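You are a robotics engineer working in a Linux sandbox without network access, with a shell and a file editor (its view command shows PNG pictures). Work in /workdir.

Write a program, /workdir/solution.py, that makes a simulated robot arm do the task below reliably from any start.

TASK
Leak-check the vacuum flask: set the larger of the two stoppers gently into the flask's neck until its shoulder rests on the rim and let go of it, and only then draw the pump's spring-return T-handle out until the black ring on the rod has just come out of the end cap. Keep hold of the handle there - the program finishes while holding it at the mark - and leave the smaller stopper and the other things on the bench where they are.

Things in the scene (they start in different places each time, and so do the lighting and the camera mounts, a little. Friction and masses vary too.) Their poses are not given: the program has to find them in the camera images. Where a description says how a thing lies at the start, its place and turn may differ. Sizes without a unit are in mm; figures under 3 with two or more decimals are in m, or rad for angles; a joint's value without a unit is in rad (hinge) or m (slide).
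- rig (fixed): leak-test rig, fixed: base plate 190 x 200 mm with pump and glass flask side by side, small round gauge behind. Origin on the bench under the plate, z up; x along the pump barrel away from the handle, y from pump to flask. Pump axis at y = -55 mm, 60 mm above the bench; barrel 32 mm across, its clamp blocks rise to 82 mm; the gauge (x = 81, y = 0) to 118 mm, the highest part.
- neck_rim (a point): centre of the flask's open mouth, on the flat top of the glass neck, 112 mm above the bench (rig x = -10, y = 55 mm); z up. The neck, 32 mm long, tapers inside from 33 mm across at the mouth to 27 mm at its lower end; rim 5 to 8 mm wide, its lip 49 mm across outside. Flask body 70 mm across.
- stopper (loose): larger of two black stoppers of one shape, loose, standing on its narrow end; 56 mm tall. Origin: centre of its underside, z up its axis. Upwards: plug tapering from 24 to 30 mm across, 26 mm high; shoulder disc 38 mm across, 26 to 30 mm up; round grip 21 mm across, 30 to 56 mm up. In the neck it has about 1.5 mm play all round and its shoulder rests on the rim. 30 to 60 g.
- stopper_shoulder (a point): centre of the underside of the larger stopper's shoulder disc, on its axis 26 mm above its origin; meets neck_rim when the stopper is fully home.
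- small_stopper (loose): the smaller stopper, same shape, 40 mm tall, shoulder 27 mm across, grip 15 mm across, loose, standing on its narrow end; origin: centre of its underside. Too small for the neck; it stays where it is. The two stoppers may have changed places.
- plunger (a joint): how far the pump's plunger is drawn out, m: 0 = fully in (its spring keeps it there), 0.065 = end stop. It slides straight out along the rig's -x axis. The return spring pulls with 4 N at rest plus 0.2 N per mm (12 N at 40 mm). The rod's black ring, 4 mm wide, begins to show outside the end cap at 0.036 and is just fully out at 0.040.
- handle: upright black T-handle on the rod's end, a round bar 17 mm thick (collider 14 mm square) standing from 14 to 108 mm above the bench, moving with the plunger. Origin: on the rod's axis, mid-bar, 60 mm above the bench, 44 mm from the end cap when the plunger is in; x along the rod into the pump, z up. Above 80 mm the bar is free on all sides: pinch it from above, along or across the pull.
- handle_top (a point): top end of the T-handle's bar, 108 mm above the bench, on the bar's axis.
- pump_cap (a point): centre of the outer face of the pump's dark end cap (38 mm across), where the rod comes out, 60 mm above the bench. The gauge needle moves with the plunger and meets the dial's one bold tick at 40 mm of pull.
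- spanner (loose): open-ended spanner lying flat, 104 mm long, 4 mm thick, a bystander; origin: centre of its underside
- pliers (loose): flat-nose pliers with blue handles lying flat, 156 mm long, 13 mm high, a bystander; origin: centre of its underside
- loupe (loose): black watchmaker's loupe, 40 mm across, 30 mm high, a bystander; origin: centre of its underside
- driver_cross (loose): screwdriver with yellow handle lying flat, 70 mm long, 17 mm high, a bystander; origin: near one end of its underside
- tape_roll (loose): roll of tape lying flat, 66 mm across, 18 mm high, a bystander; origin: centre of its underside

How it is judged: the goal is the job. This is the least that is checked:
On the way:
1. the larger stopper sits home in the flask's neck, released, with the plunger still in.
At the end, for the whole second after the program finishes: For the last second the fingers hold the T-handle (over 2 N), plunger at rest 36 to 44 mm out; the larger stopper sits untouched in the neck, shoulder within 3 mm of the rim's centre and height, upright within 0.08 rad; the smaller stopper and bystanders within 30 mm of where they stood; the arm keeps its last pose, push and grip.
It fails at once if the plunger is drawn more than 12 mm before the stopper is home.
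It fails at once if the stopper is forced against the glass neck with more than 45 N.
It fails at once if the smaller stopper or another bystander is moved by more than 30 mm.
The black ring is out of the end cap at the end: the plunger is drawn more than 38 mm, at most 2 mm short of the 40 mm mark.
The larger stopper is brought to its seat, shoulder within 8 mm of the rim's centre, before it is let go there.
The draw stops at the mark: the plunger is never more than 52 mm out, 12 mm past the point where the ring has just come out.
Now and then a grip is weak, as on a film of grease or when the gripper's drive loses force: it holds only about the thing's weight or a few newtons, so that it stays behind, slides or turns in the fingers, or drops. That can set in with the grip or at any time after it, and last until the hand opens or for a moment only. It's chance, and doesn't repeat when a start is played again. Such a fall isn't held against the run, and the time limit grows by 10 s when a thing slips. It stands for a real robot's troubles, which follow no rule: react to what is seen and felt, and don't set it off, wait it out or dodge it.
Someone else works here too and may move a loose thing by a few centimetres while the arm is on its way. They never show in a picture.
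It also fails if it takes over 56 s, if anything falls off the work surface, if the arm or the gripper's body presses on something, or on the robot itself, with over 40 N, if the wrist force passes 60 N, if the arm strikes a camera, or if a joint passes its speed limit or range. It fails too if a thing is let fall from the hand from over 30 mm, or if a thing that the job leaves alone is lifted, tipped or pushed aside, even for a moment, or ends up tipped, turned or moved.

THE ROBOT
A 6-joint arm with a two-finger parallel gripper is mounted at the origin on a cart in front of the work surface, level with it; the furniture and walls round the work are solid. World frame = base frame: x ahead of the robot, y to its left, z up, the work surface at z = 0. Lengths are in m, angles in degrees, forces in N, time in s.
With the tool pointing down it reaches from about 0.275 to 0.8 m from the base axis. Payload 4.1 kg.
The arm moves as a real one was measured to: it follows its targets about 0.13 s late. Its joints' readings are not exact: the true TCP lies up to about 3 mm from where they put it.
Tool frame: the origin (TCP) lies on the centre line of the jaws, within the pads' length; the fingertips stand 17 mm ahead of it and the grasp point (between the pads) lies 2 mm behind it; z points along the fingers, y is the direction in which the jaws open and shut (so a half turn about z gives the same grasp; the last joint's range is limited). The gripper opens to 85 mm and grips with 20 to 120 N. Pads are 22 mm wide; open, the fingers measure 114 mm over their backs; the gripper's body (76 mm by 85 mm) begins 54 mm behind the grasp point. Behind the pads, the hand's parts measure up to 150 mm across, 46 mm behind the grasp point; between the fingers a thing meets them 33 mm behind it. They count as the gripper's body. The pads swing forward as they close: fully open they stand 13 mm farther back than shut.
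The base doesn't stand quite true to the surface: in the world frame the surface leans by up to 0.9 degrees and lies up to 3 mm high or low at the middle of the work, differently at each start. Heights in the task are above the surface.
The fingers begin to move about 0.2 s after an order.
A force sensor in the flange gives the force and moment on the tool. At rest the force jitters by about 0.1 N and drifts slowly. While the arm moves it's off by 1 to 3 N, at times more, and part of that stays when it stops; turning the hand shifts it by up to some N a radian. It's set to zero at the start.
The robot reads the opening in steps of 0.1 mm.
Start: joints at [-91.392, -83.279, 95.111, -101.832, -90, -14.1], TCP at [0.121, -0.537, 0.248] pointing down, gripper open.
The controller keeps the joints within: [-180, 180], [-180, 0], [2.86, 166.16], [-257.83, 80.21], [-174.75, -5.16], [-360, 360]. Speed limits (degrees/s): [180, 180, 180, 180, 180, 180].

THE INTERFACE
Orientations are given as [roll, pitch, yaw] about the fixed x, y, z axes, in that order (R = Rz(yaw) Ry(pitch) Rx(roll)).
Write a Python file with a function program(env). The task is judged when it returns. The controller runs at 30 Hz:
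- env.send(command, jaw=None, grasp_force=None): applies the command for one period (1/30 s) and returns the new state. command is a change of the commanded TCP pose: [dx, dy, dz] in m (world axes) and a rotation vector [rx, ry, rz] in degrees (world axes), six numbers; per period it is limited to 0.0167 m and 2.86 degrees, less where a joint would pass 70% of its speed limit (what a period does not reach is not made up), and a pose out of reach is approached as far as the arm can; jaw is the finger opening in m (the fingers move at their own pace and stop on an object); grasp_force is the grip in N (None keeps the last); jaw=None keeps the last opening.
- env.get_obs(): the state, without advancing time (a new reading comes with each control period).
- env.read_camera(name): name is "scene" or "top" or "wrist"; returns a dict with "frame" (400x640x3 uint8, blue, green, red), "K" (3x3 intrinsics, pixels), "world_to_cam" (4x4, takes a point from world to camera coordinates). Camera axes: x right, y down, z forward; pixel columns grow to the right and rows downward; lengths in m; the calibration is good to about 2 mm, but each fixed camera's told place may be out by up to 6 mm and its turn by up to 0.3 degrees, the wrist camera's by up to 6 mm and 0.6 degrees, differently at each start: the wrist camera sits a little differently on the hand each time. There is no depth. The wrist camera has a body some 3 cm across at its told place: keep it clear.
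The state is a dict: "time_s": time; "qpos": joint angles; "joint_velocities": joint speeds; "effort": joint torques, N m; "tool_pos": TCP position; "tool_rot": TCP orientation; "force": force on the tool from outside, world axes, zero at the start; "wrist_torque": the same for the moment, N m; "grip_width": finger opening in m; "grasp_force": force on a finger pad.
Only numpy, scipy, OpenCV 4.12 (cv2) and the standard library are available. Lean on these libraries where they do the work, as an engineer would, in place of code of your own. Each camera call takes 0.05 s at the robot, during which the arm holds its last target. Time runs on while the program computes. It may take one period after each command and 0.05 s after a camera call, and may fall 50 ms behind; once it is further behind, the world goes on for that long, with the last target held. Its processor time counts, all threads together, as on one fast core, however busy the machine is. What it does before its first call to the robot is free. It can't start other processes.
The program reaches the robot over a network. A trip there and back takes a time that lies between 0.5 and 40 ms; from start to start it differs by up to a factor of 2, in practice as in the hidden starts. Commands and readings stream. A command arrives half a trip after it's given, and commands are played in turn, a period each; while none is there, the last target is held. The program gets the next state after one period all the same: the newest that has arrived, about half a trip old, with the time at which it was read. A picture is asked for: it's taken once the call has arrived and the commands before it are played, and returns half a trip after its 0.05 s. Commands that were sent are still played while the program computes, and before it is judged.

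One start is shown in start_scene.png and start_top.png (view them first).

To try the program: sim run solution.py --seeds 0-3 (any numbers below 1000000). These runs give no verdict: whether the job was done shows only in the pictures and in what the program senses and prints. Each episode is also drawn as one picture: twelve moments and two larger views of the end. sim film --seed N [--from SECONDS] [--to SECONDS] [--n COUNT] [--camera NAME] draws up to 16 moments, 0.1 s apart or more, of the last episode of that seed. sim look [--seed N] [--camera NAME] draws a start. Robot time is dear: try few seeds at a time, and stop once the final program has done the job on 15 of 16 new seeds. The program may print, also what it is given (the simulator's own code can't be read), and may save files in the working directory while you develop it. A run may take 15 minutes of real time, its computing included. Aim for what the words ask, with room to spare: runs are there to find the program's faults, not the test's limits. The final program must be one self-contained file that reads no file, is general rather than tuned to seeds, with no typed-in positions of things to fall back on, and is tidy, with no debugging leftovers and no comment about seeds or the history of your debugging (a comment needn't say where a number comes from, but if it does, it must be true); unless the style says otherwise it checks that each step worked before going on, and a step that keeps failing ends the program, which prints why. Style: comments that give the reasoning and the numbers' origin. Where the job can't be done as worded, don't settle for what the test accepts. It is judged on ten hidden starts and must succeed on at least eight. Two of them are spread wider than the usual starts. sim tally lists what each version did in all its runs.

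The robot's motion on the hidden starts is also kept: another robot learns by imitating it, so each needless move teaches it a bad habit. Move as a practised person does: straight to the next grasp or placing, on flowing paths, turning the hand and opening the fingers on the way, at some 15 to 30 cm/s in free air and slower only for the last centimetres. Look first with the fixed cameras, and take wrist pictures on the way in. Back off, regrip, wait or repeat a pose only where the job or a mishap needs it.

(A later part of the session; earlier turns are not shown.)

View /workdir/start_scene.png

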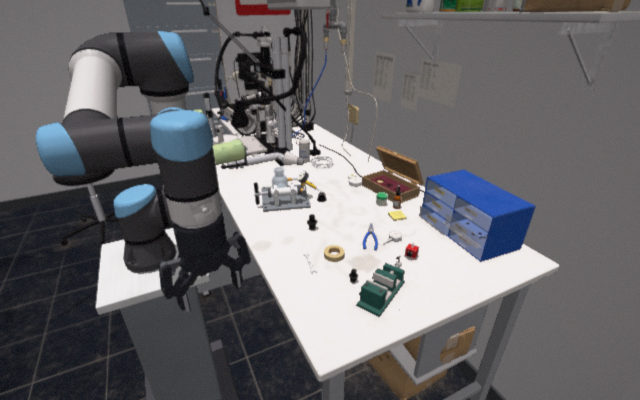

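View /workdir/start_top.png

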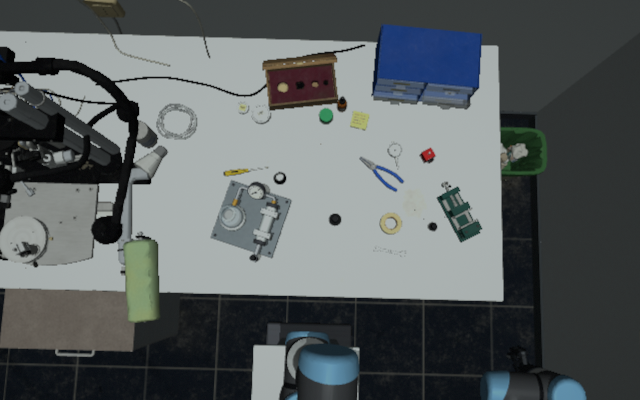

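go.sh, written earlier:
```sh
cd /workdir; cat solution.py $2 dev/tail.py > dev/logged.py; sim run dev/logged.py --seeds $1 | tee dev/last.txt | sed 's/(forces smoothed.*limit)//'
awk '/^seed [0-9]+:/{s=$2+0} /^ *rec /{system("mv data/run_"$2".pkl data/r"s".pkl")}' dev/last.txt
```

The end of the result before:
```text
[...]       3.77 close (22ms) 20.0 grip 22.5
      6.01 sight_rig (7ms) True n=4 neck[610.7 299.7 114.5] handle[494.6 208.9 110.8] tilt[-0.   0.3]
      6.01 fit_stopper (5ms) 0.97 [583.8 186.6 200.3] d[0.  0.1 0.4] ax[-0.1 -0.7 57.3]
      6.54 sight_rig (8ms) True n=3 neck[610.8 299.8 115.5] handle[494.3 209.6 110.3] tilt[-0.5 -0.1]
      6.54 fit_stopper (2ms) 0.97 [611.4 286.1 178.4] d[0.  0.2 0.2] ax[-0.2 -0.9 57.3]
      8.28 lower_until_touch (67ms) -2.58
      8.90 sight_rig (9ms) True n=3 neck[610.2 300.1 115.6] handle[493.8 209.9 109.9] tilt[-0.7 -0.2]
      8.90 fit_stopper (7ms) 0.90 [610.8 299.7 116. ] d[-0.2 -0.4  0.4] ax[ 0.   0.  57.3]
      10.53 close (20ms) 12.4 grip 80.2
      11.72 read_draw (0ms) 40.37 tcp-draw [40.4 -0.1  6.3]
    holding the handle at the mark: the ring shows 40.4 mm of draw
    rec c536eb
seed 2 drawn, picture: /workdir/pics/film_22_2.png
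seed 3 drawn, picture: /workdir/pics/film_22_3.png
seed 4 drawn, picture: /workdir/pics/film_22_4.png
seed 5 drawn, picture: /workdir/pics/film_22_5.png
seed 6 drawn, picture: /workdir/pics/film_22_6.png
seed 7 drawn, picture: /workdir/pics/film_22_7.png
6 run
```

```bash
cd /workdir; cat > dev/rp.py <<'E'
import sys,time,pickle;sys.path.insert(0,'/workdir')
import solution as S_
from solution import *
np.set_printoptions(precision=2,suppress=True,linewidth=190)
class Env:
    def read_camera(s,n):return s.e[1]
    def get_obs(s):return s.e[3]
def load(seed):
    C=[e for e in pickle.load(open(f'data/r{seed}.pkl','rb')) if e[0]=='cam']
    e=Env();e.e=C[2];S=Survey(e,find_rig(View(C[0][1])))
    def look(i): e.e=C[i];return S.look()
    return C,S,look
E
cat > dev/t3.py <<'E'
from rp import *
ims=[]
for seed in map(int,sys.argv[1:]):
    C,S,look=load(seed)
    idx=[i for i,c in enumerate(C) if .018<c[3]['grip_width']<.022];idx=[idx[0],idx[1],idx[-1]+1]
    ok=[S.sight_rig(look(i)) and len(S.sightings[-1][1]) for i in idx];print(seed,ok,np.degrees((S.x*S.SPREAD)[:3]),apply(S.rig,NECK)*1e3)
    for i in idx:
        v=look(i);im=v.frame.copy();im[v.fingers>0,1]+=40;out=[]
        for m in apply(S.rig,MARKS):
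            c,step=v.project(m),.7*MM*v.scale(m)
            p,s=peaks(dark_spots(patch(v.log,c,step,20),2.2/.7)[14:27,14:27],0,1)
            out.append('%.2f(%4.1f,%4.1f)'%(s[0],*(p[0]-6)*step) if len(s) and v.shows(c) else ' '*15)
            cv2.circle(im,tuple(c.astype(int)),12,(0,0,255))
        print('   ',*out,v.grey.max());ims.append(im)
cv2.imwrite('pics/a.png',np.vstack([np.hstack(ims[i:i+3]) for i in range(0,min(len(ims),12),3)]))
E
python3 dev/t3.py 2 3 5 6 1 4 7
```

View /workdir/pics/a.png

```text
2 [3, 2, 3] [-0.23  0.4   0.23] [590.6  187.79 114.8 ]
    0.09(-1.5,-1.3)                                 0.21( 0.4, 0.4) 0.22( 0.1, 0.6) 0.06( 3.0, 1.3) 152.0
                    0.11(-1.1,-0.3) 0.20( 0.5,-0.4)                 0.22( 0.0,-0.0) 0.08( 3.6, 3.3) 134.0
                    0.10(-0.3, 0.3) 0.22( 0.1, 0.1)                 0.21(-0.4,-0.5) 0.10( 6.4, 4.9) 147.0
3 [3, 3, 3] [ 0.08 -0.4   0.37] [596.71 279.51 110.46]
    0.23( 0.5,-0.4)                                 0.24( 0.6,-0.2) 0.25(-0.5,-0.2) 0.07( 1.9, 0.9) 163.0
                    0.20(-0.2,-0.2) 0.22(-0.9, 0.2)                 0.25(-2.9,-2.9) 0.08(-0.1, 0.2) 159.0
                    0.20(-0.1,-0.2) 0.23(-1.6, 0.8)                 0.22(-5.3,-3.9) 0.10( 0.4, 0.0) 178.0
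5 [False, 3, 3] [-0.    0.08  0.14] [607.03 275.36 114.82]
    0.19( 0.2,-0.3)                                 0.22( 1.1, 0.1)                 0.09( 2.3, 0.3) 164.0
                    0.22(-0.2,-0.2) 0.24( 0.2,-0.3)                 0.22(-0.1,-0.0) 0.08( 3.1, 2.1) 158.0
                    0.25( 0.3, 0.2) 0.25( 0.1, 0.0)                 0.20(-0.3, 0.1) 0.10( 6.3, 3.7) 171.0
6 [False, 3, 3] [-0.03 -0.2  -0.25] [552.93 242.14 113.89]
    0.27(-1.3,-1.3)                                 0.23(-0.1,-0.3)                                 136.0
                    0.25( 0.0,-0.4) 0.24(-0.3, 0.1)                 0.22(-3.8,-1.4) 0.09(-0.6,-0.1) 135.0
                    0.31( 0.2, 0.3) 0.24(-0.8,-0.2)                 0.21(-6.4,-1.8) 0.10( 0.8, 0.2) 143.0
1 [4, 3, 3] [ 0.1  -0.29 -0.15] [516.7  298.25 110.27]
    0.13(-0.3,-0.9)                                 0.18(-0.0,-0.1) 0.18(-2.1,-0.2) 0.07( 0.3, 0.0) 159.0
                    0.09( 0.4, 0.2) 0.20(-0.4, 0.1)                 0.16(-3.9,-1.5) 0.08(-0.2, 0.3) 162.0
                    0.10( 0.4, 0.3) 0.22(-1.3,-0.2)                 0.15(-7.5,-2.4) 0.09( 0.3, 0.0) 170.0
4 [5, 3, 3] [-0.1   0.06 -0.39] [627.95 136.7  113.73]
    0.18(-0.4,-0.2)                 0.22(-0.4, 0.3) 0.23( 0.5, 0.4) 0.24( 0.2,-0.1) 0.08( 0.7, 0.2) 155.0
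                    0.20(-0.2,-0.3) 0.24( 0.2,-0.6)                 0.23(-0.5,-0.4) 0.06( 2.8, 2.2) 141.0
                    0.21( 0.1,-0.1) 0.25( 0.1,-0.3)                 0.21(-0.9, 0.6) 0.10( 5.4, 3.3) 152.0
7 [4, 3, 3] [-0.02 -0.07 -0.17] [610.17 300.09 115.63]
    0.24( 0.2,-0.7)                                 0.23( 0.3,-0.3) 0.27(-1.5,-0.5) 0.08( 0.4, 0.2) 160.0
                    0.26( 0.1, 0.1) 0.23(-0.7, 0.0)                 0.24(-4.2,-1.8) 0.08(-0.6, 0.0) 154.0
                    0.30( 0.3,-0.1) 0.24(-1.7,-0.1)                 0.23(-6.6,-2.9) 0.10( 0.2, 0.0) 173.0
```

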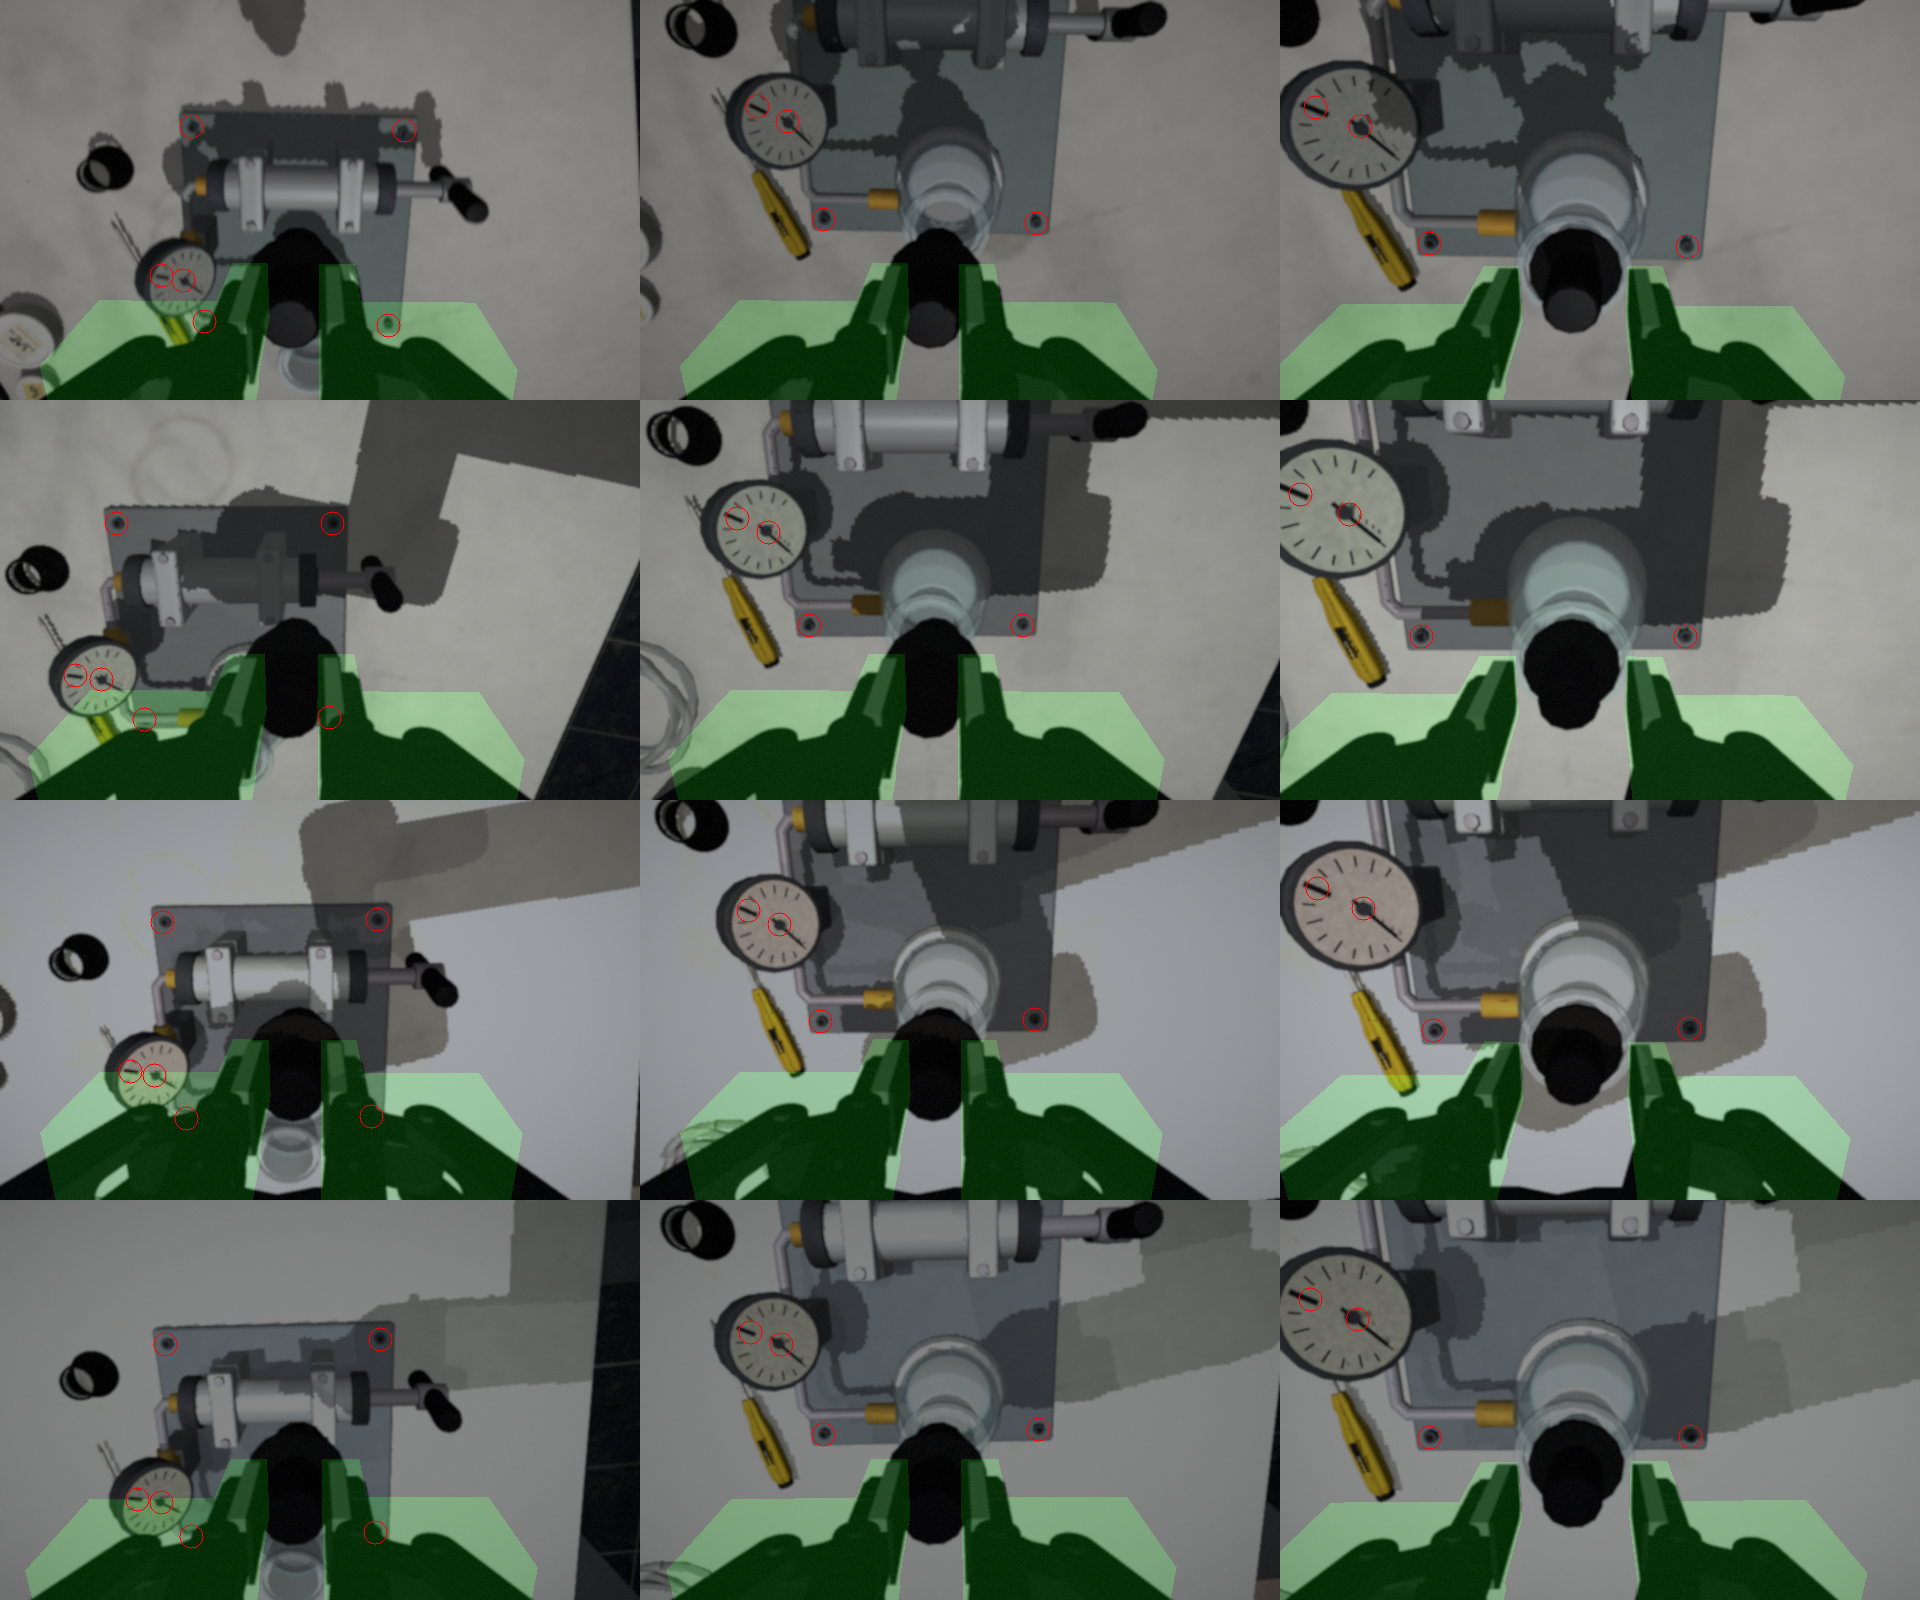

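```bash
cd /workdir; cat > dev/ed.py <<'E'
s=open('/workdir/solution.py').read()
def rep(a,b):
    global s
    assert s.count(a)==1,a
    s=s.replace(a,b);open('/workdir/solution.py','w').write(s)
def between(a,b,new):
    i=s.index(a);j=s.index(b,i);rep(s[i:j],new)
E
PYTHONPATH=dev python3 - <<'E'
from ed import *
between("# Dark spots: the","# Upright cyl",'''# Dark round spots: the plate's four corner screws and the hub of the gauge's needle.
MARKS = np.array([[-78, -88, 15], [-78, 88, 15], [88, 88, 15], [88, -88, 15],
                  [75.5, -0.4, 97.6]]) * MM
''')
rep("(15, 45, -32, -60)","(14, 55, -35, -65)")
between("        # With the target 50 mm short","        view = self.survey.look()",'''        # From about 10 cm short of the neck the camera has most of the plate in view.
        while len(path) > 8 and np.linalg.norm(arm.position[:2] - planned[:2]) > 0.105:
            arm.follow(path[:1], self.watch_stopper)
            path = path[1:]
''')
rep("        rest = path[split:]\n","");rep("len(rest))","len(path))");rep("rest + correction","path + correction")
E
python3 dev/t3.py 2 3 5 6 1 4 7
cat > dev/t4.py <<'E'
from rp import *
for seed in range(1,8):
    C,S,look=load(seed)
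    idx=[i for i,c in enumerate(C) if .018<c[3]['grip_width']<.022];a=idx[0];b=idx[-1]+1
    m0=S.mount
    for i in idx+[b]:S.sight_rig(look(i))
    neck=apply(S.rig,NECK)
    ev=[e[1] for e in pickle.load(open(f'data/r{seed}.pkl','rb')) if e[0]=='send']
    zg=min(o['tool_pos'][2] for o in ev if C[a-1][3]['time_s']<o['time_s']<C[a][3]['time_s'] and o['grasp_force']>10)
    zs=min(o['tool_pos'][2] for o in ev if C[b-1][3]['time_s']<o['time_s']<C[b][3]['time_s'])+.0004
    true=neck[2]-(zs-zg);out=[];S.mount=m0
    for g in (1,1.5,2.2):
      for i in (a-2,a-1):
        v=look(i);v.grey=(100*(v.grey/100)**g).astype('f4');st=match_stopper(v,standing(C[a-1][3]['tool_pos']),.05)[1]
        out.append(fit_stopper(v,st,.008*np.eye(3))[1].shoulder[2]-true)
    print(seed,round(true*1e3,1),np.array(out)*1e3)
E
python3 dev/t4.py
```

```text
2 [3, 2, 3] [-0.23  0.4   0.23] [590.6  187.79 114.8 ]
    0.09(-1.5,-1.3)                                 0.21( 0.4, 0.4) 0.22( 0.1, 0.6) 152.0
                    0.11(-1.1,-0.3) 0.20( 0.5,-0.4)                 0.22( 0.0,-0.0) 134.0
                    0.10(-0.3, 0.3) 0.22( 0.1, 0.1)                 0.21(-0.4,-0.5) 147.0
3 [3, 3, 3] [-0.15 -0.01  0.22] [598.6  277.76 111.87]
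    0.23( 0.4, 0.1)                                 0.24( 0.1, 0.1) 0.25( 0.6, 0.9) 163.0
                    0.19(-0.2,-0.6) 0.22(-0.0, 0.2)                 0.25(-0.6,-0.5) 159.0
                    0.20(-0.0,-0.2) 0.24( 0.2, 0.9)                 0.22(-0.1, 0.0) 178.0
5 [False, 3, 3] [-0.    0.08  0.14] [607.03 275.36 114.82]
    0.19( 0.2,-0.3)                                 0.22( 1.1, 0.1) 0.25( 0.4,-0.1) 164.0
                    0.22(-0.2,-0.2) 0.24( 0.2,-0.3)                 0.22(-0.1,-0.0) 158.0
                    0.25( 0.3, 0.2) 0.25( 0.1, 0.0)                 0.20(-0.3, 0.1) 171.0
6 [False, 3, 3] [-0.15  0.05 -0.3 ] [555.06 240.18 115.3 ]
    0.27( 0.1,-0.1)                                 0.23( 1.0,-0.2) 0.25( 0.7,-0.3) 136.0
                    0.26(-0.3,-0.3) 0.24( 0.2,-0.2)                 0.22( 0.3, 0.1) 135.0
                    0.31( 0.0, 0.5) 0.24( 0.1,-0.1)                 0.21( 0.1, 0.1) 143.0
1 [3, 3, 3] [-0.02  0.17 -0.28] [519.26 297.47 112.33]
    0.13(-0.2,-0.1)                                 0.17( 0.4, 0.2) 0.18( 0.1, 0.2) 159.0
                    0.09(-0.3,-0.3) 0.21( 0.0,-0.1)                 0.16(-0.2,-0.2) 162.0
                    0.10( 0.1, 0.0) 0.22( 0.1,-0.1)                 0.15(-0.8,-0.3) 170.0
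4 [4, 3, 3] [-0.08  0.01 -0.37] [627.92 136.62 113.76]
    0.18(-0.2,-0.1)                 0.22(-0.2, 0.3) 0.23( 0.5, 0.4) 0.24( 0.4, 0.1) 155.0
                    0.20(-0.1,-0.3) 0.24( 0.3,-0.5)                 0.23(-0.2,-0.1) 141.0
                    0.21(-0.0,-0.2) 0.25( 0.1,-0.2)                 0.21(-0.6, 0.1) 152.0
7 [3, 3, 3] [-0.25  0.37 -0.29] [611.94 297.78 117.74]
    0.24( 0.1, 0.1)                                 0.23( 1.0, 0.0) 0.27( 0.9,-0.0) 160.0
                    0.26(-0.7,-0.1) 0.23( 0.1,-0.1)                 0.25(-0.2,-0.1) 154.0
                    0.31( 0.0,-0.2) 0.24(-0.1, 0.4)                 0.23(-0.3,-0.0) 173.0
1 23.2 [3.4  3.41 5.29 4.48 7.56 5.81]
2 25.7 [-4.13 -2.91 -0.75 -0.86  2.37  0.85]
3 26.3 [-6.26 -5.22 -3.25 -3.45 -0.13 -1.84]
4 28.6 [ 0.05 -0.31  1.95  1.12  3.96  2.62]
5 20.0 [-2.06 -0.64  0.97  1.56  4.39  3.67]
6 28.1 [-1.04 -0.38  2.09  1.66  5.01  3.4 ]
7 27.2 [-5.43 -4.66 -1.91 -2.55  1.23 -0.79]
```

```bash
cd /workdir; cat > dev/t5.py <<'E'
from rp import *
ims=[]
for seed in range(2,8):
    C,S,look=load(seed)
    a=[i for i,c in enumerate(C) if .018<c[3]['grip_width']<.022][0]
    v=look(a-1);st=fit_stopper(v,match_stopper(v,standing(C[a-1][3]['tool_pos']),.05)[1],.008*np.eye(3))[1]
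    o=v.project(st.shoulder)-55;k=5
    p,n=outline(v,st);e,c=find_edges(v,v.project(p),n,2)
    print(seed,sample(v.grey,e[:,None]+np.arange(-5,6)[:,None]*n[:,None]).mean(0).round(),[(look(i).hand[:3,3]-st.shoulder)*1e3 for i in (a-2,a-1)])
    im=cv2.warpAffine((255*(v.frame/160.).clip(0,1)**.6).astype('u1'),np.array([[k,0,-k*o[0]],[0,k,-k*o[1]]]),(550,580),flags=cv2.INTER_CUBIC)
    for p in v.project(p):cv2.circle(im,tuple(((p-o)*k).astype(int)),1,(0,0,255),-1)
    ims.append(im)
cv2.imwrite('pics/a.png',np.vstack([np.hstack(ims[:3]),np.hstack(ims[3:])]))
E
python3 dev/t5.py
```

View /workdir/pics/a.png

```text
2 [10. 10.  9. 11. 24. 47. 70. 83. 88. 89. 89.] [array([-18.51,  -2.  , 142.51]), array([-5.4 ,  4.33, 80.98])]
3 [ 6.  6.  6.  8. 16. 32. 48. 57. 60. 60. 60.] [array([  2.06, -32.56, 145.24]), array([  4.75, -11.77,  77.98])]
4 [16. 17. 16. 18. 27. 45. 62. 72. 75. 76. 76.] [array([ -0.33,   6.89, 122.47]), array([ 0.06,  0.19, 81.93])]
5 [  9.   9.   9.  13.  27.  54.  79.  96. 103. 105. 106.] [array([-11.15,  -1.74, 146.77]), array([-1.83,  1.27, 82.65])]
6 [ 6.  5.  5.  8. 21. 46. 70. 84. 89. 90. 90.] [array([ -6.04, -12.53, 137.69]), array([ 0.88, -3.11, 84.69])]
7 [ 4.  4.  5.  6. 15. 33. 51. 61. 65. 66. 68.] [array([ -3.8 ,  -7.61, 143.22]), array([ 2.09, -0.03, 84.36])]
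```

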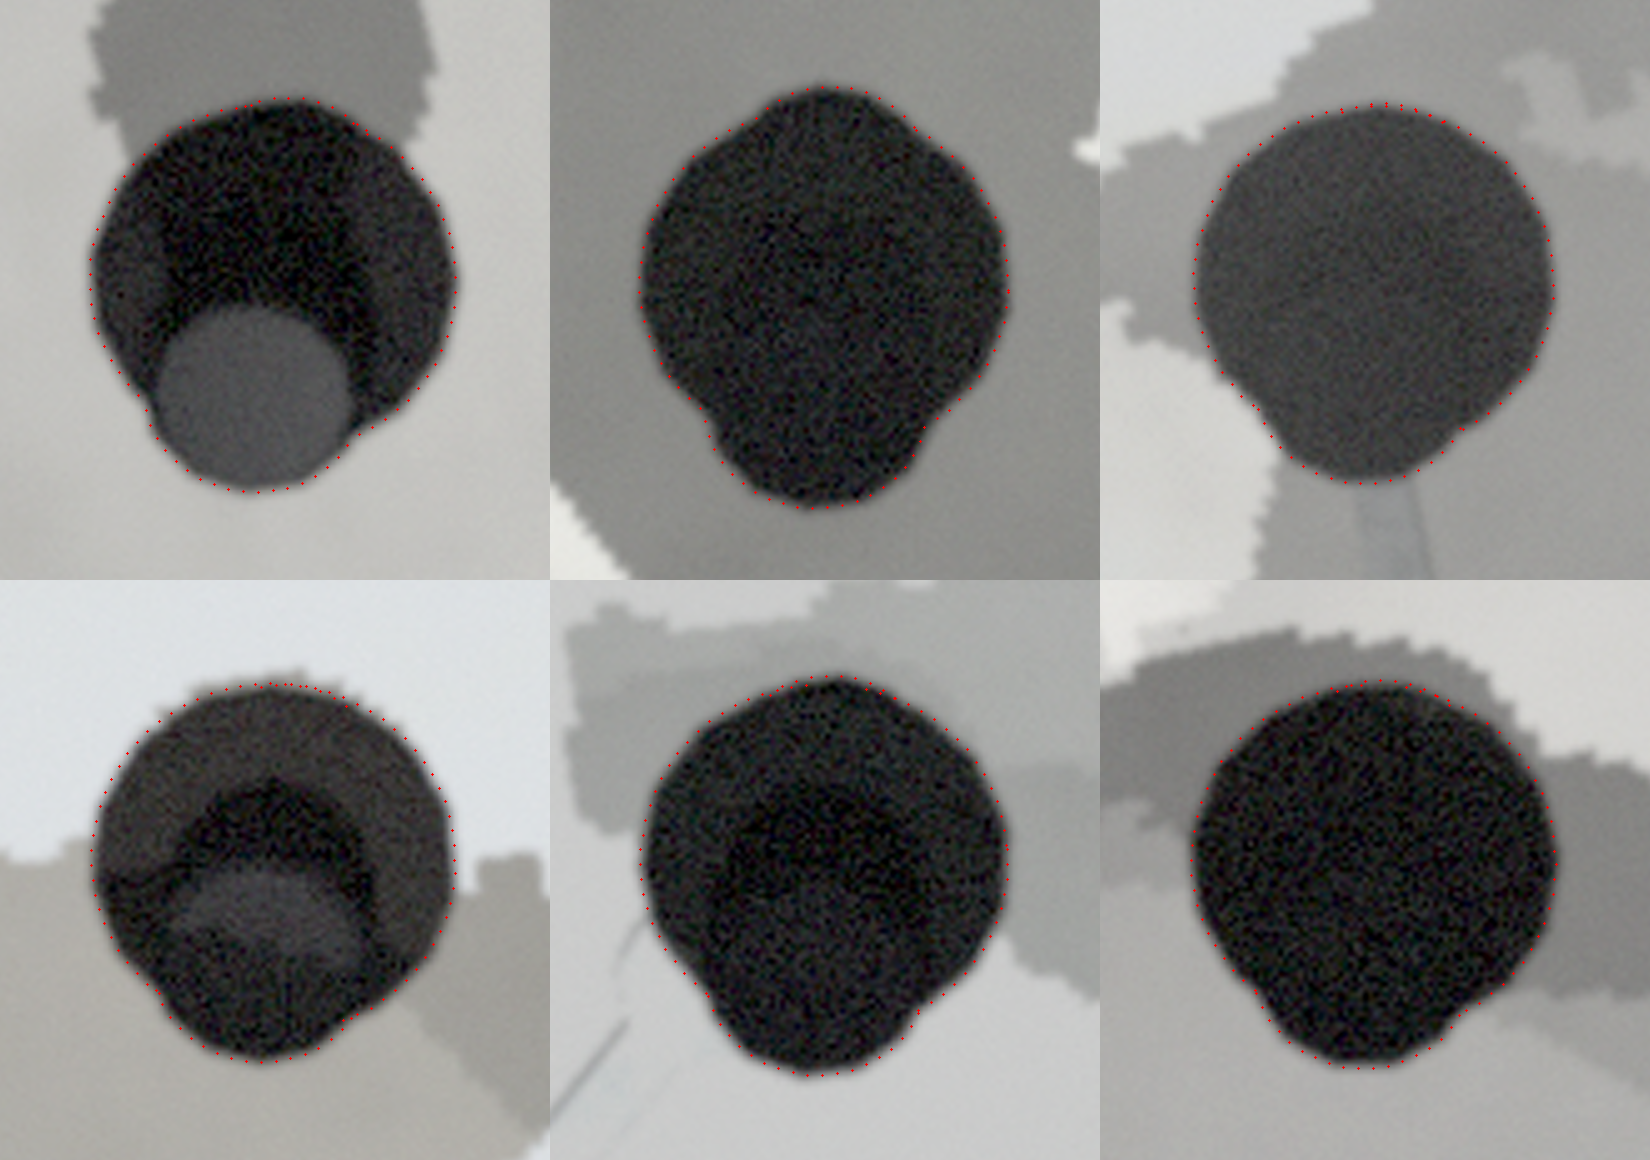

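```bash
cd /workdir; python3 dev/tr.py 4 3.9 6.1 1 | head -50; PYTHONPATH=dev python3 - <<'E'
from ed import *
rep("[[18.5, 0.7], [18.5, 3.5]]","[[18.35, 0.7], [18.35, 3.5]]")
rep("leave the outline 0.5 mm inside the sheet's sizes","keep the outline just inside the sheet's sizes")
rep("def sight_rig(self, view):","def sight_rig(self, view, needed=2):")
rep("(6 * MM, 2.5 * MM, 2) if","(6 * MM, 2.5 * MM, needed) if")
between("        arm, target = self.arm, DRAW","        raise Mishap(\"the ring doesn't",'''        arm = self.arm
        goal = self.handle_pose(DRAW + MM)  # the arm gives about 1 mm under the spring's 12 N
        for _ in range(TRIES):
            arm.move(goal, speed=0.07, end_speed=0.01, watch=self.watch_handle)
            arm.settle(self.watch_handle)
            view = self.survey.look()
            self.survey.sight_rig(view, needed=1)  # only the screw beside the cap is in view
            draw = self.survey.read_draw(view)
            self.watch_handle()
            if draw is None:
                raise Mishap("the black ring is not seen at the end cap")
            if abs(draw - DRAW) < DRAW - RING_OUT:
                print(f"holding the handle at the mark: the ring shows {draw / MM:.1f} mm of draw")
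                return
            goal = shifted(goal, (draw - DRAW) * self.survey.rig[:3, 0])
''')
rep("DRAW = 40.7 * MM      # the ring is fully out at 40 mm; the rest covers the measuring error","RING_OUT = 40 * MM    # and at which it is fully out\nDRAW = 40.8 * MM      # the aim: just past that, to cover the measuring error")
rep("def read_draw(self, view, expected):","def read_draw(self, view):");rep("RING_SHOWS - expected","RING_SHOWS - DRAW");rep("draws = expected +","draws = DRAW +")
rep("            self.watch_handle()\n","            arm.follow([arm.target], self.watch_handle)\n")
E
sed -i 's/lambda r,s,v,e:/lambda r,s,v:/' dev/tail.py; bash dev/go.sh 8-13 | grep -v 'drawn\|rec '
```

```text
3.90 [ 636.8 -214.6   58.7] [ 2.6 -0.4 -1.5] 55.1 0.0
3.93 [ 636.8 -214.5   57.3] [ 3.4 -1.   0.1] 52.5 0.0
3.97 [ 636.7 -214.5   56.2] [ 3.  -1.4 -0.3] 48.0 0.0
4.00 [ 636.8 -214.6   55.5] [ 3.1 -1.5 -0.3] 43.1 0.0
4.03 [ 636.8 -214.6   55.1] [ 3.1 -0.9 -0.2] 38.0 0.0
4.07 [ 636.8 -214.6   54.9] [ 2.9 -0.9 -0.2] 33.0 0.0
4.10 [ 636.8 -214.6   54.7] [ 2.9 -0.9  0.1] 28.0 0.0
4.13 [ 636.8 -214.6   54.6] [ 3.4 -1.3  0.6] 22.9 0.0
4.17 [ 636.9 -214.6   54.7] [ 2.4 -1.7  2.4] 20.0 21.2
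4.20 [ 636.9 -214.6   54.7] [ 2.8 -0.8  2. ] 20.0 21.3
4.23 [ 636.9 -214.6   54.7] [ 2.8 -0.9  2.2] 20.0 21.3
4.27 [ 636.9 -214.6   54.7] [ 2.8 -0.9  1.9] 20.0 21.3
4.30 [ 636.9 -214.6   54.7] [ 2.5 -0.9  2. ] 20.0 21.3
4.33 [ 636.9 -214.6   54.7] [ 2.9 -1.2  0.9] 20.0 21.2
4.37 [ 636.9 -214.6   54.8] [ 3.1 -1.6 -0. ] 20.0 21.1
4.40 [ 636.8 -214.6   55.1] [ 2.7 -1.  -0.6] 20.3 16.8
4.43 [ 636.7 -214.5   56. ] [ 3.7 -1.2 -1.2] 20.6 5.8
4.47 [ 636.6 -214.5   57.8] [ 2.7 -0.5 -2.1] 20.6 5.5
4.50 [ 636.6 -214.4   60.6] [ 3.7 -0.6 -2.4] 20.6 5.0
4.53 [ 636.6 -214.4   64.4] [ 3.8 -0.3 -3. ] 20.6 4.0
4.57 [ 636.6 -214.3   69.4] [ 2.7  1.  -2.5] 20.6 2.6
4.60 [ 636.6 -214.2   75.6] [ 3.  -0.8 -2.9] 19.4 0.0
4.63 [ 636.7 -214.    82.7] [ 4.9 -0.7 -1.3] 14.1 0.0
4.67 [ 636.8 -213.7   90.8] [ 4.   0.1 -1.9] 8.7 0.0
4.70 [ 636.8 -213.3   99.3] [ 3.6 -1.3 -0.3] 3.3 0.0
4.73 [ 636.9 -212.6  108.1] [ 5.  -2.2  0.2] 0.3 0.0
4.77 [ 637.  -211.7  116.7] [ 4.2 -3.1  1.1] 0.0 0.0
4.80 [ 637.  -210.8  124.8] [ 3.7 -2.   2.1] 0.0 0.0
4.83 [ 637.  -209.8  132.1] [ 4.4 -0.1  2.9] 0.0 0.0
4.87 [ 636.9 -208.7  138.4] [4.7 1.3 2.6] 0.0 0.0
4.90 [ 636.9 -207.8  143.6] [ 4.5 -0.4  0.5] 2.4 0.0
4.93 [ 636.8 -206.9  147.8] [ 1.9 -0.4  1.4] 7.1 0.0
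4.97 [ 636.8 -206.2  150.8] [ 2.1 -0.3  0.6] 12.1 0.0
5.00 [ 636.7 -205.8  152.9] [3.3 0.1 0.3] 17.0 0.0
5.03 [ 636.6 -205.4  154. ] [ 2.9 -0.1 -0.1] 22.1 0.0
5.72 [ 636.4 -204.9  155.4] [ 3.2 -0.8 -0.4] 55.1 0.0
5.75 [ 636.4 -204.9  155.4] [ 3.1 -0.6 -0.7] 55.1 0.0
5.78 [ 636.4 -205.   155.4] [ 3.3 -0.4 -0.2] 55.1 0.0
5.82 [ 636.4 -205.3  155.1] [ 2.8 -1.   0.7] 55.1 0.0
5.85 [ 636.5 -205.7  154.5] [ 2.7 -0.8  0.5] 55.1 0.0
5.88 [ 636.6 -206.4  153.3] [ 1.9 -0.9  0.9] 55.1 0.0
6.02 [ 636.7 -210.   143.2] [ 3.8 -0.6 -0.1] 55.1 0.0
6.05 [ 636.7 -210.5  141.5] [ 4.  -0.6 -1.1] 55.1 0.0
6.08 [ 636.7 -210.9  140.2] [ 3.1 -0.6  1.3] 55.1 0.0
seed 8: ran (13.0 s, 0.17 s of it while the program computed)
  peaks : {'wrist_N': 13.58, 'joint_speed': 0.19}; upsets: ['stopper was moved 16 mm at 2.6 s']
  printed:
      2.78 fit_stopper (7ms) 0.99 [ 608.9 -211.1   25.1] d[-0.   0.5 -0.9] ax[ 0.   0.  57.3]
      3.20 fit_stopper (3ms) 1.00 [ 608.9 -210.8   25. ] d[-0.1  0.5 -0.1] ax[ 0.   0.  57.3]
      4.13 close (16ms) 20.0 grip 22.5
      5.92 sight_rig (6ms) True n=3 neck[628.4 178.  110.8] handle[555.3  50.1 107.1] tilt[0.1 0.1]
      5.92 fit_stopper (3ms) 0.95 [622.4  77.9 199.8] d[-0.   0.2 -0.3] ax[ 0.  -0.  57.3]
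      6.37 sight_rig (3ms) True n=3 neck[629.  177.8 109.8] handle[555.8  50.  106.8] tilt[0.2 0.4]
      6.37 fit_stopper (3ms) 0.95 [626.7 162.2 177.1] d[-0.   0.2 -0.4] ax[-0.   0.1 57.3]
      8.27 lower_until_touch (66ms) -3.61
      8.85 sight_rig (10ms) True n=2 neck[628.8 177.7 110.3] handle[555.5  49.8 107.1] tilt[0.1 0.3]
      8.85 fit_stopper (3ms) 0.99 [628.8 177.5 111.2] d[ 0.  -0.9  0.9] ax[ 0.   0.  57.3]
      10.45 close (15ms) 12.3 grip 80.3
      11.63 sight_rig (5ms) True n=1 neck[628.7 177.4 110.3] handle[555.5  49.5 107.1] tilt[0.1 0.3]
      11.63 read_draw (0ms) 41.2 tcp-draw [40.7 -0.4  6.4]
    holding the handle at the mark: the ring shows 41.2 mm of draw
seed 9: ran (12.35 s, 0.15 s of it while the program computed)
  peaks : {'wrist_N': 15.34, 'joint_speed': 0.26}; upsets: ['stopper was moved 22 mm at 2.2 s']
  printed:
      2.49 fit_stopper (3ms) 1.00 [ 488.9 -255.4   28.9] d[0.9 0.4 2.9] ax[ 0.   0.  57.3]
      2.91 fit_stopper (5ms) 1.00 [ 488.2 -255.5   28.3] d[ 0.6  1.2 -0.6] ax[ 0.   0.  57.3]
      3.84 close (18ms) 20.0 grip 21.8
      5.86 sight_rig (8ms) True n=3 neck[594.5 194.1 111.1] handle[472.3 111.8 107.5] tilt[0.  0.2]
      5.86 fit_stopper (4ms) 0.98 [577.3  99.2 198.5] d[ 0.2  0.7 -1. ] ax[ 0.1  0.4 57.3]
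      6.30 sight_rig (4ms) True n=3 neck[596.1 194.8 108.9] handle[473.8 112.6 107. ] tilt[0.5 0.7]
      6.30 fit_stopper (3ms) 0.98 [595.6 181.5 176.2] d[ 0.2  0.8 -1.2] ax[ 0.1  0.5 57.3]
      7.67 lower_until_touch (48ms) 1.79
      8.24 sight_rig (4ms) True n=3 neck[596.3 194.4 109.8] handle[474.  112.2 107.8] tilt[0.4 0.8]
      8.24 fit_stopper (4ms) 0.99 [596.1 194.6 111. ] d[-0.3 -0.5  1.2] ax[ 0.   0.  57.3]
      9.84 close (15ms) 12.3 grip 80.3
      10.99 sight_rig (5ms) False n=0 neck[596.3 194.4 109.8] handle[474.  112.2 107.8] tilt[0.4 0.8]
      10.99 read_draw (0ms) 41.32 tcp-draw [40.7 -0.1  6.5]
    holding the handle at the mark: the ring shows 41.3 mm of draw
seed 10: ran (12.72 s, 0.16 s of it while the program computed)
  peaks : {'wrist_N': 15.06, 'joint_speed': 0.27}
  printed:
      3.04 fit_stopper (3ms) 0.99 [537.7 -50.9  28.6] d[-0.7 -1.4  2.6] ax[ 0.   0.  57.3]
      3.39 fit_stopper (7ms) 1.00 [537.9 -50.7  28.1] d[-0.2 -0.3 -0.5] ax[ 0.   0.  57.3]
      4.33 close (17ms) 20.0 grip 21.4
      5.58 sight_rig (6ms) True n=5 neck[620.4 150.2 113.4] handle[499.2  66.3 109.9] tilt[ 0.2 -0. ]
      5.58 fit_stopper (3ms) 0.98 [587.7  70.5 199.8] d[ 0.1  0.5 -0.9] ax[-0.1 -0.3 57.3]
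      6.03 sight_rig (4ms) True n=3 neck[621.1 150.2 113.6] handle[499.8  66.6 110. ] tilt[ 0.2 -0.1]
      6.03 fit_stopper (2ms) 1.00 [617.4 143.8 178.6] d[ 0.1  0.6 -1. ] ax[-0.1 -0.4 57.3]
      7.99 lower_until_touch (67ms) -4.48
      8.57 sight_rig (1ms) True n=3 neck[621.5 150.5 113.9] handle[500.2  66.9 110.2] tilt[ 0.3 -0.1]
      8.57 fit_stopper (3ms) 0.95 [621.3 150.9 113.6] d[-0.4 -1.1 -0.3] ax[ 0.   0.  57.3]
      10.18 close (16ms) 12.3 grip 80.3
      11.36 sight_rig (3ms) True n=1 neck[621.4 150.7 113.8] handle[500.   67.2 110.1] tilt[ 0.2 -0.2]
      11.36 read_draw (0ms) 40.51 tcp-draw [40.5  0.1  6.3]
    holding the handle at the mark: the ring shows 40.5 mm of draw
seed 11: ran (15.73 s, 0.75 s of it while the program computed)
  peaks : {'wrist_N': 14.47, 'joint_speed': 0.32}
  printed:
      1.89 fit_stopper (4ms) 1.00 [ 334.6 -312.9   20.2] d[ 1.   2.2 -5.8] ax[ 0.   0.  57.3]
      2.31 fit_stopper (7ms) 0.99 [ 334.6 -313.2   20.9] d[0.  0.1 0.8] ax[ 0.   0.  57.3]
      3.24 close (18ms) 20.1 grip 21.1
    3.6 s: the stopper slipped out of the fingers
      4.61 fit_stopper (8ms) 1.00 [ 334.  -313.1   23.3] d[ 0.5  1.1 -2.7] ax[ 0.   0.  57.3]
      4.61 fit_stopper (9ms) 0.18 [ 333.  -314.6   22.2] d[-0.4 -1.3  3.7] ax[-28.  -47.1  16.9]
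      4.61 fit_stopper (6ms) 0.25 [ 333.  -315.    29.5] d[-1.1 -2.5 11. ] ax[ 25.3  46.7 -21.6]
      4.61 fit_stopper (4ms) 0.22 [ 333.3 -314.6   28.3] d[-0.6 -2.5  9.8] ax[ 37.3  37.8 -21.4]
      4.61 fit_stopper (7ms) 0.27 [ 333.  -316.    31.1] d[-1.3 -4.1 12.6] ax[ 10.4  51.8 -22.3]
      4.94 fit_stopper (7ms) 1.00 [ 333.9 -313.4   21.4] d[ 0.4  0.9 -1.9] ax[ 0.   0.  57.3]
      5.33 fit_stopper (7ms) 0.99 [ 333.9 -313.1   20.7] d[ 0.3  0.7 -0.7] ax[ 0.   0.  57.3]
      6.27 close (16ms) 20.0 grip 23.0
      8.88 sight_rig (14ms) False n=0 neck[566.7 261.  112. ] handle[439.5 186.7 108. ] tilt[0. 0.]
      8.88 fit_stopper (5ms) 1.00 [534.  179.1 198.9] d[-0.  -0.1  2. ] ax[-0.  -0.1 57.3]
      9.31 sight_rig (7ms) True n=3 neck[577.8 266.4 106.6] handle[450.4 192.4 103.2] tilt[0.  0.4]
      9.31 fit_stopper (2ms) 0.97 [562.4 249.9 177.1] d[ 0.   0.1 -0.3] ax[-0.  -0.1 57.3]
      9.59 sight_rig (4ms) True n=3 neck[577.9 265.7 106.8] handle[450.4 191.9 103.3] tilt[-0.1  0.5]
      9.59 fit_stopper (1ms) 0.98 [568.4 261.5 157.1] d[ 0.   0.1 -0.3] ax[ 0.   0.1 57.3]
      10.99 lower_until_touch (52ms) 0.74
      11.58 sight_rig (10ms) True n=2 neck[577.6 265.9 107.4] handle[450.  192.2 103.5] tilt[-0.2  0.5]
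      11.58 fit_stopper (8ms) 0.96 [578.  265.9 108.1] d[-0.1 -0.6  0.7] ax[ 0.   0.  57.3]
      13.18 close (18ms) 12.3 grip 80.4
      14.37 sight_rig (6ms) False n=0 neck[577.6 265.9 107.4] handle[450.  192.2 103.5] tilt[-0.2  0.5]
      14.37 read_draw (0ms) 41.3 tcp-draw [40.7 -0.2  6.6]
    holding the handle at the mark: the ring shows 41.3 mm of draw
seed 12: ran (12.18 s, 0.16 s of it while the program computed)
  peaks : {'wrist_N': 40.17, 'joint_speed': 0.28}
  printed:
      2.73 fit_stopper (4ms) 1.00 [ 462.  -113.    27.9] d[-0.2 -0.7  1.9] ax[ 0.   0.  57.3]
      3.09 fit_stopper (7ms) 0.98 [ 461.8 -113.    28.2] d[-0.1 -0.5  0.3] ax[ 0.   0.  57.3]
      4.03 close (21ms) 20.0 grip 22.0
      5.46 sight_rig (5ms) True n=4 neck[544.4 143.6 111.9] handle[426.2  55.6 108.1] tilt[-0.4  0.6]
      5.46 fit_stopper (0ms) 1.00 [518.5  58.4 200.9] d[ 0.   0.2 -0.2] ax[-0.1 -0.4 57.3]
      5.92 sight_rig (4ms) True n=3 neck[545.2 143.2 112.3] handle[426.6  55.8 107.7] tilt[-0.7  0.6]
      5.92 fit_stopper (0ms) 0.90 [542.6 134.6 178.3] d[ 0.   0.1 -0.2] ax[-0.1 -0.5 57.3]
      7.33 lower_until_touch (54ms) 0.82
      7.95 sight_rig (4ms) True n=3 neck[545.6 143.1 112.5] handle[426.9  55.9 107.8] tilt[-0.8  0.6]
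      7.95 fit_stopper (3ms) 0.86 [545.6 143.6 112.5] d[-0.  -0.5  0. ] ax[ 0.   0.  57.3]
      9.62 close (16ms) 12.4 grip 78.9
      10.81 sight_rig (5ms) False n=0 neck[545.6 143.1 112.5] handle[426.9  55.9 107.8] tilt[-0.8  0.6]
      10.81 read_draw (0ms) 40.61 tcp-draw [40.7 -0.3  6.4]
    holding the handle at the mark: the ring shows 40.6 mm of draw
seed 13: ran (12.8 s, 0.14 s of it while the program computed)
  peaks : {'wrist_N': 14.72, 'joint_speed': 0.28}; upsets: ['stopper was moved 32 mm at 2.2 s']
  printed:
      2.95 fit_stopper (8ms) 0.98 [431.1 -48.1  29.9] d[ 0.1 -0.4  3.9] ax[ 0.   0.  57.3]
      3.44 fit_stopper (3ms) 1.00 [431.  -47.7  28.6] d[-0.5  0.4 -1.3] ax[ 0.   0.  57.3]
      4.41 close (18ms) 20.0 grip 22.8
      6.14 sight_rig (7ms) True n=4 neck[613.7 264.8 113.4] handle[499.6 171.7 109.9] tilt[ 0.4 -0.2]
      6.14 fit_stopper (1ms) 0.97 [571.6 186.4 198.9] d[ 0.1  0.7 -1.7] ax[-0.   0.  57.3]
      6.61 sight_rig (4ms) True n=3 neck[614.7 265.3 112.9] handle[500.4 172.4 109.4] tilt[ 0.3 -0.1]
      6.61 fit_stopper (2ms) 1.00 [611.8 256.6 176.8] d[ 0.1  0.7 -1.7] ax[-0.  -0.1 57.3]
      7.94 lower_until_touch (46ms) 1.66
      8.57 sight_rig (3ms) True n=3 neck[615.  265.8 113.3] handle[500.6 173.  109.7] tilt[ 0.4 -0.3]
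      8.57 fit_stopper (7ms) 0.96 [614.9 266.1 113.2] d[ 0.   0.1 -0.1] ax[ 0.   0.  57.3]
      10.23 close (22ms) 12.3 grip 80.3
      11.43 sight_rig (3ms) True n=1 neck[614.9 265.9 113.4] handle[500.4 173.3 109.6] tilt[ 0.4 -0.3]
      11.43 read_draw (0ms) 40.7 tcp-draw [40.6  0.2  6.6]
    holding the handle at the mark: the ring shows 40.7 mm of draw
6 run
```

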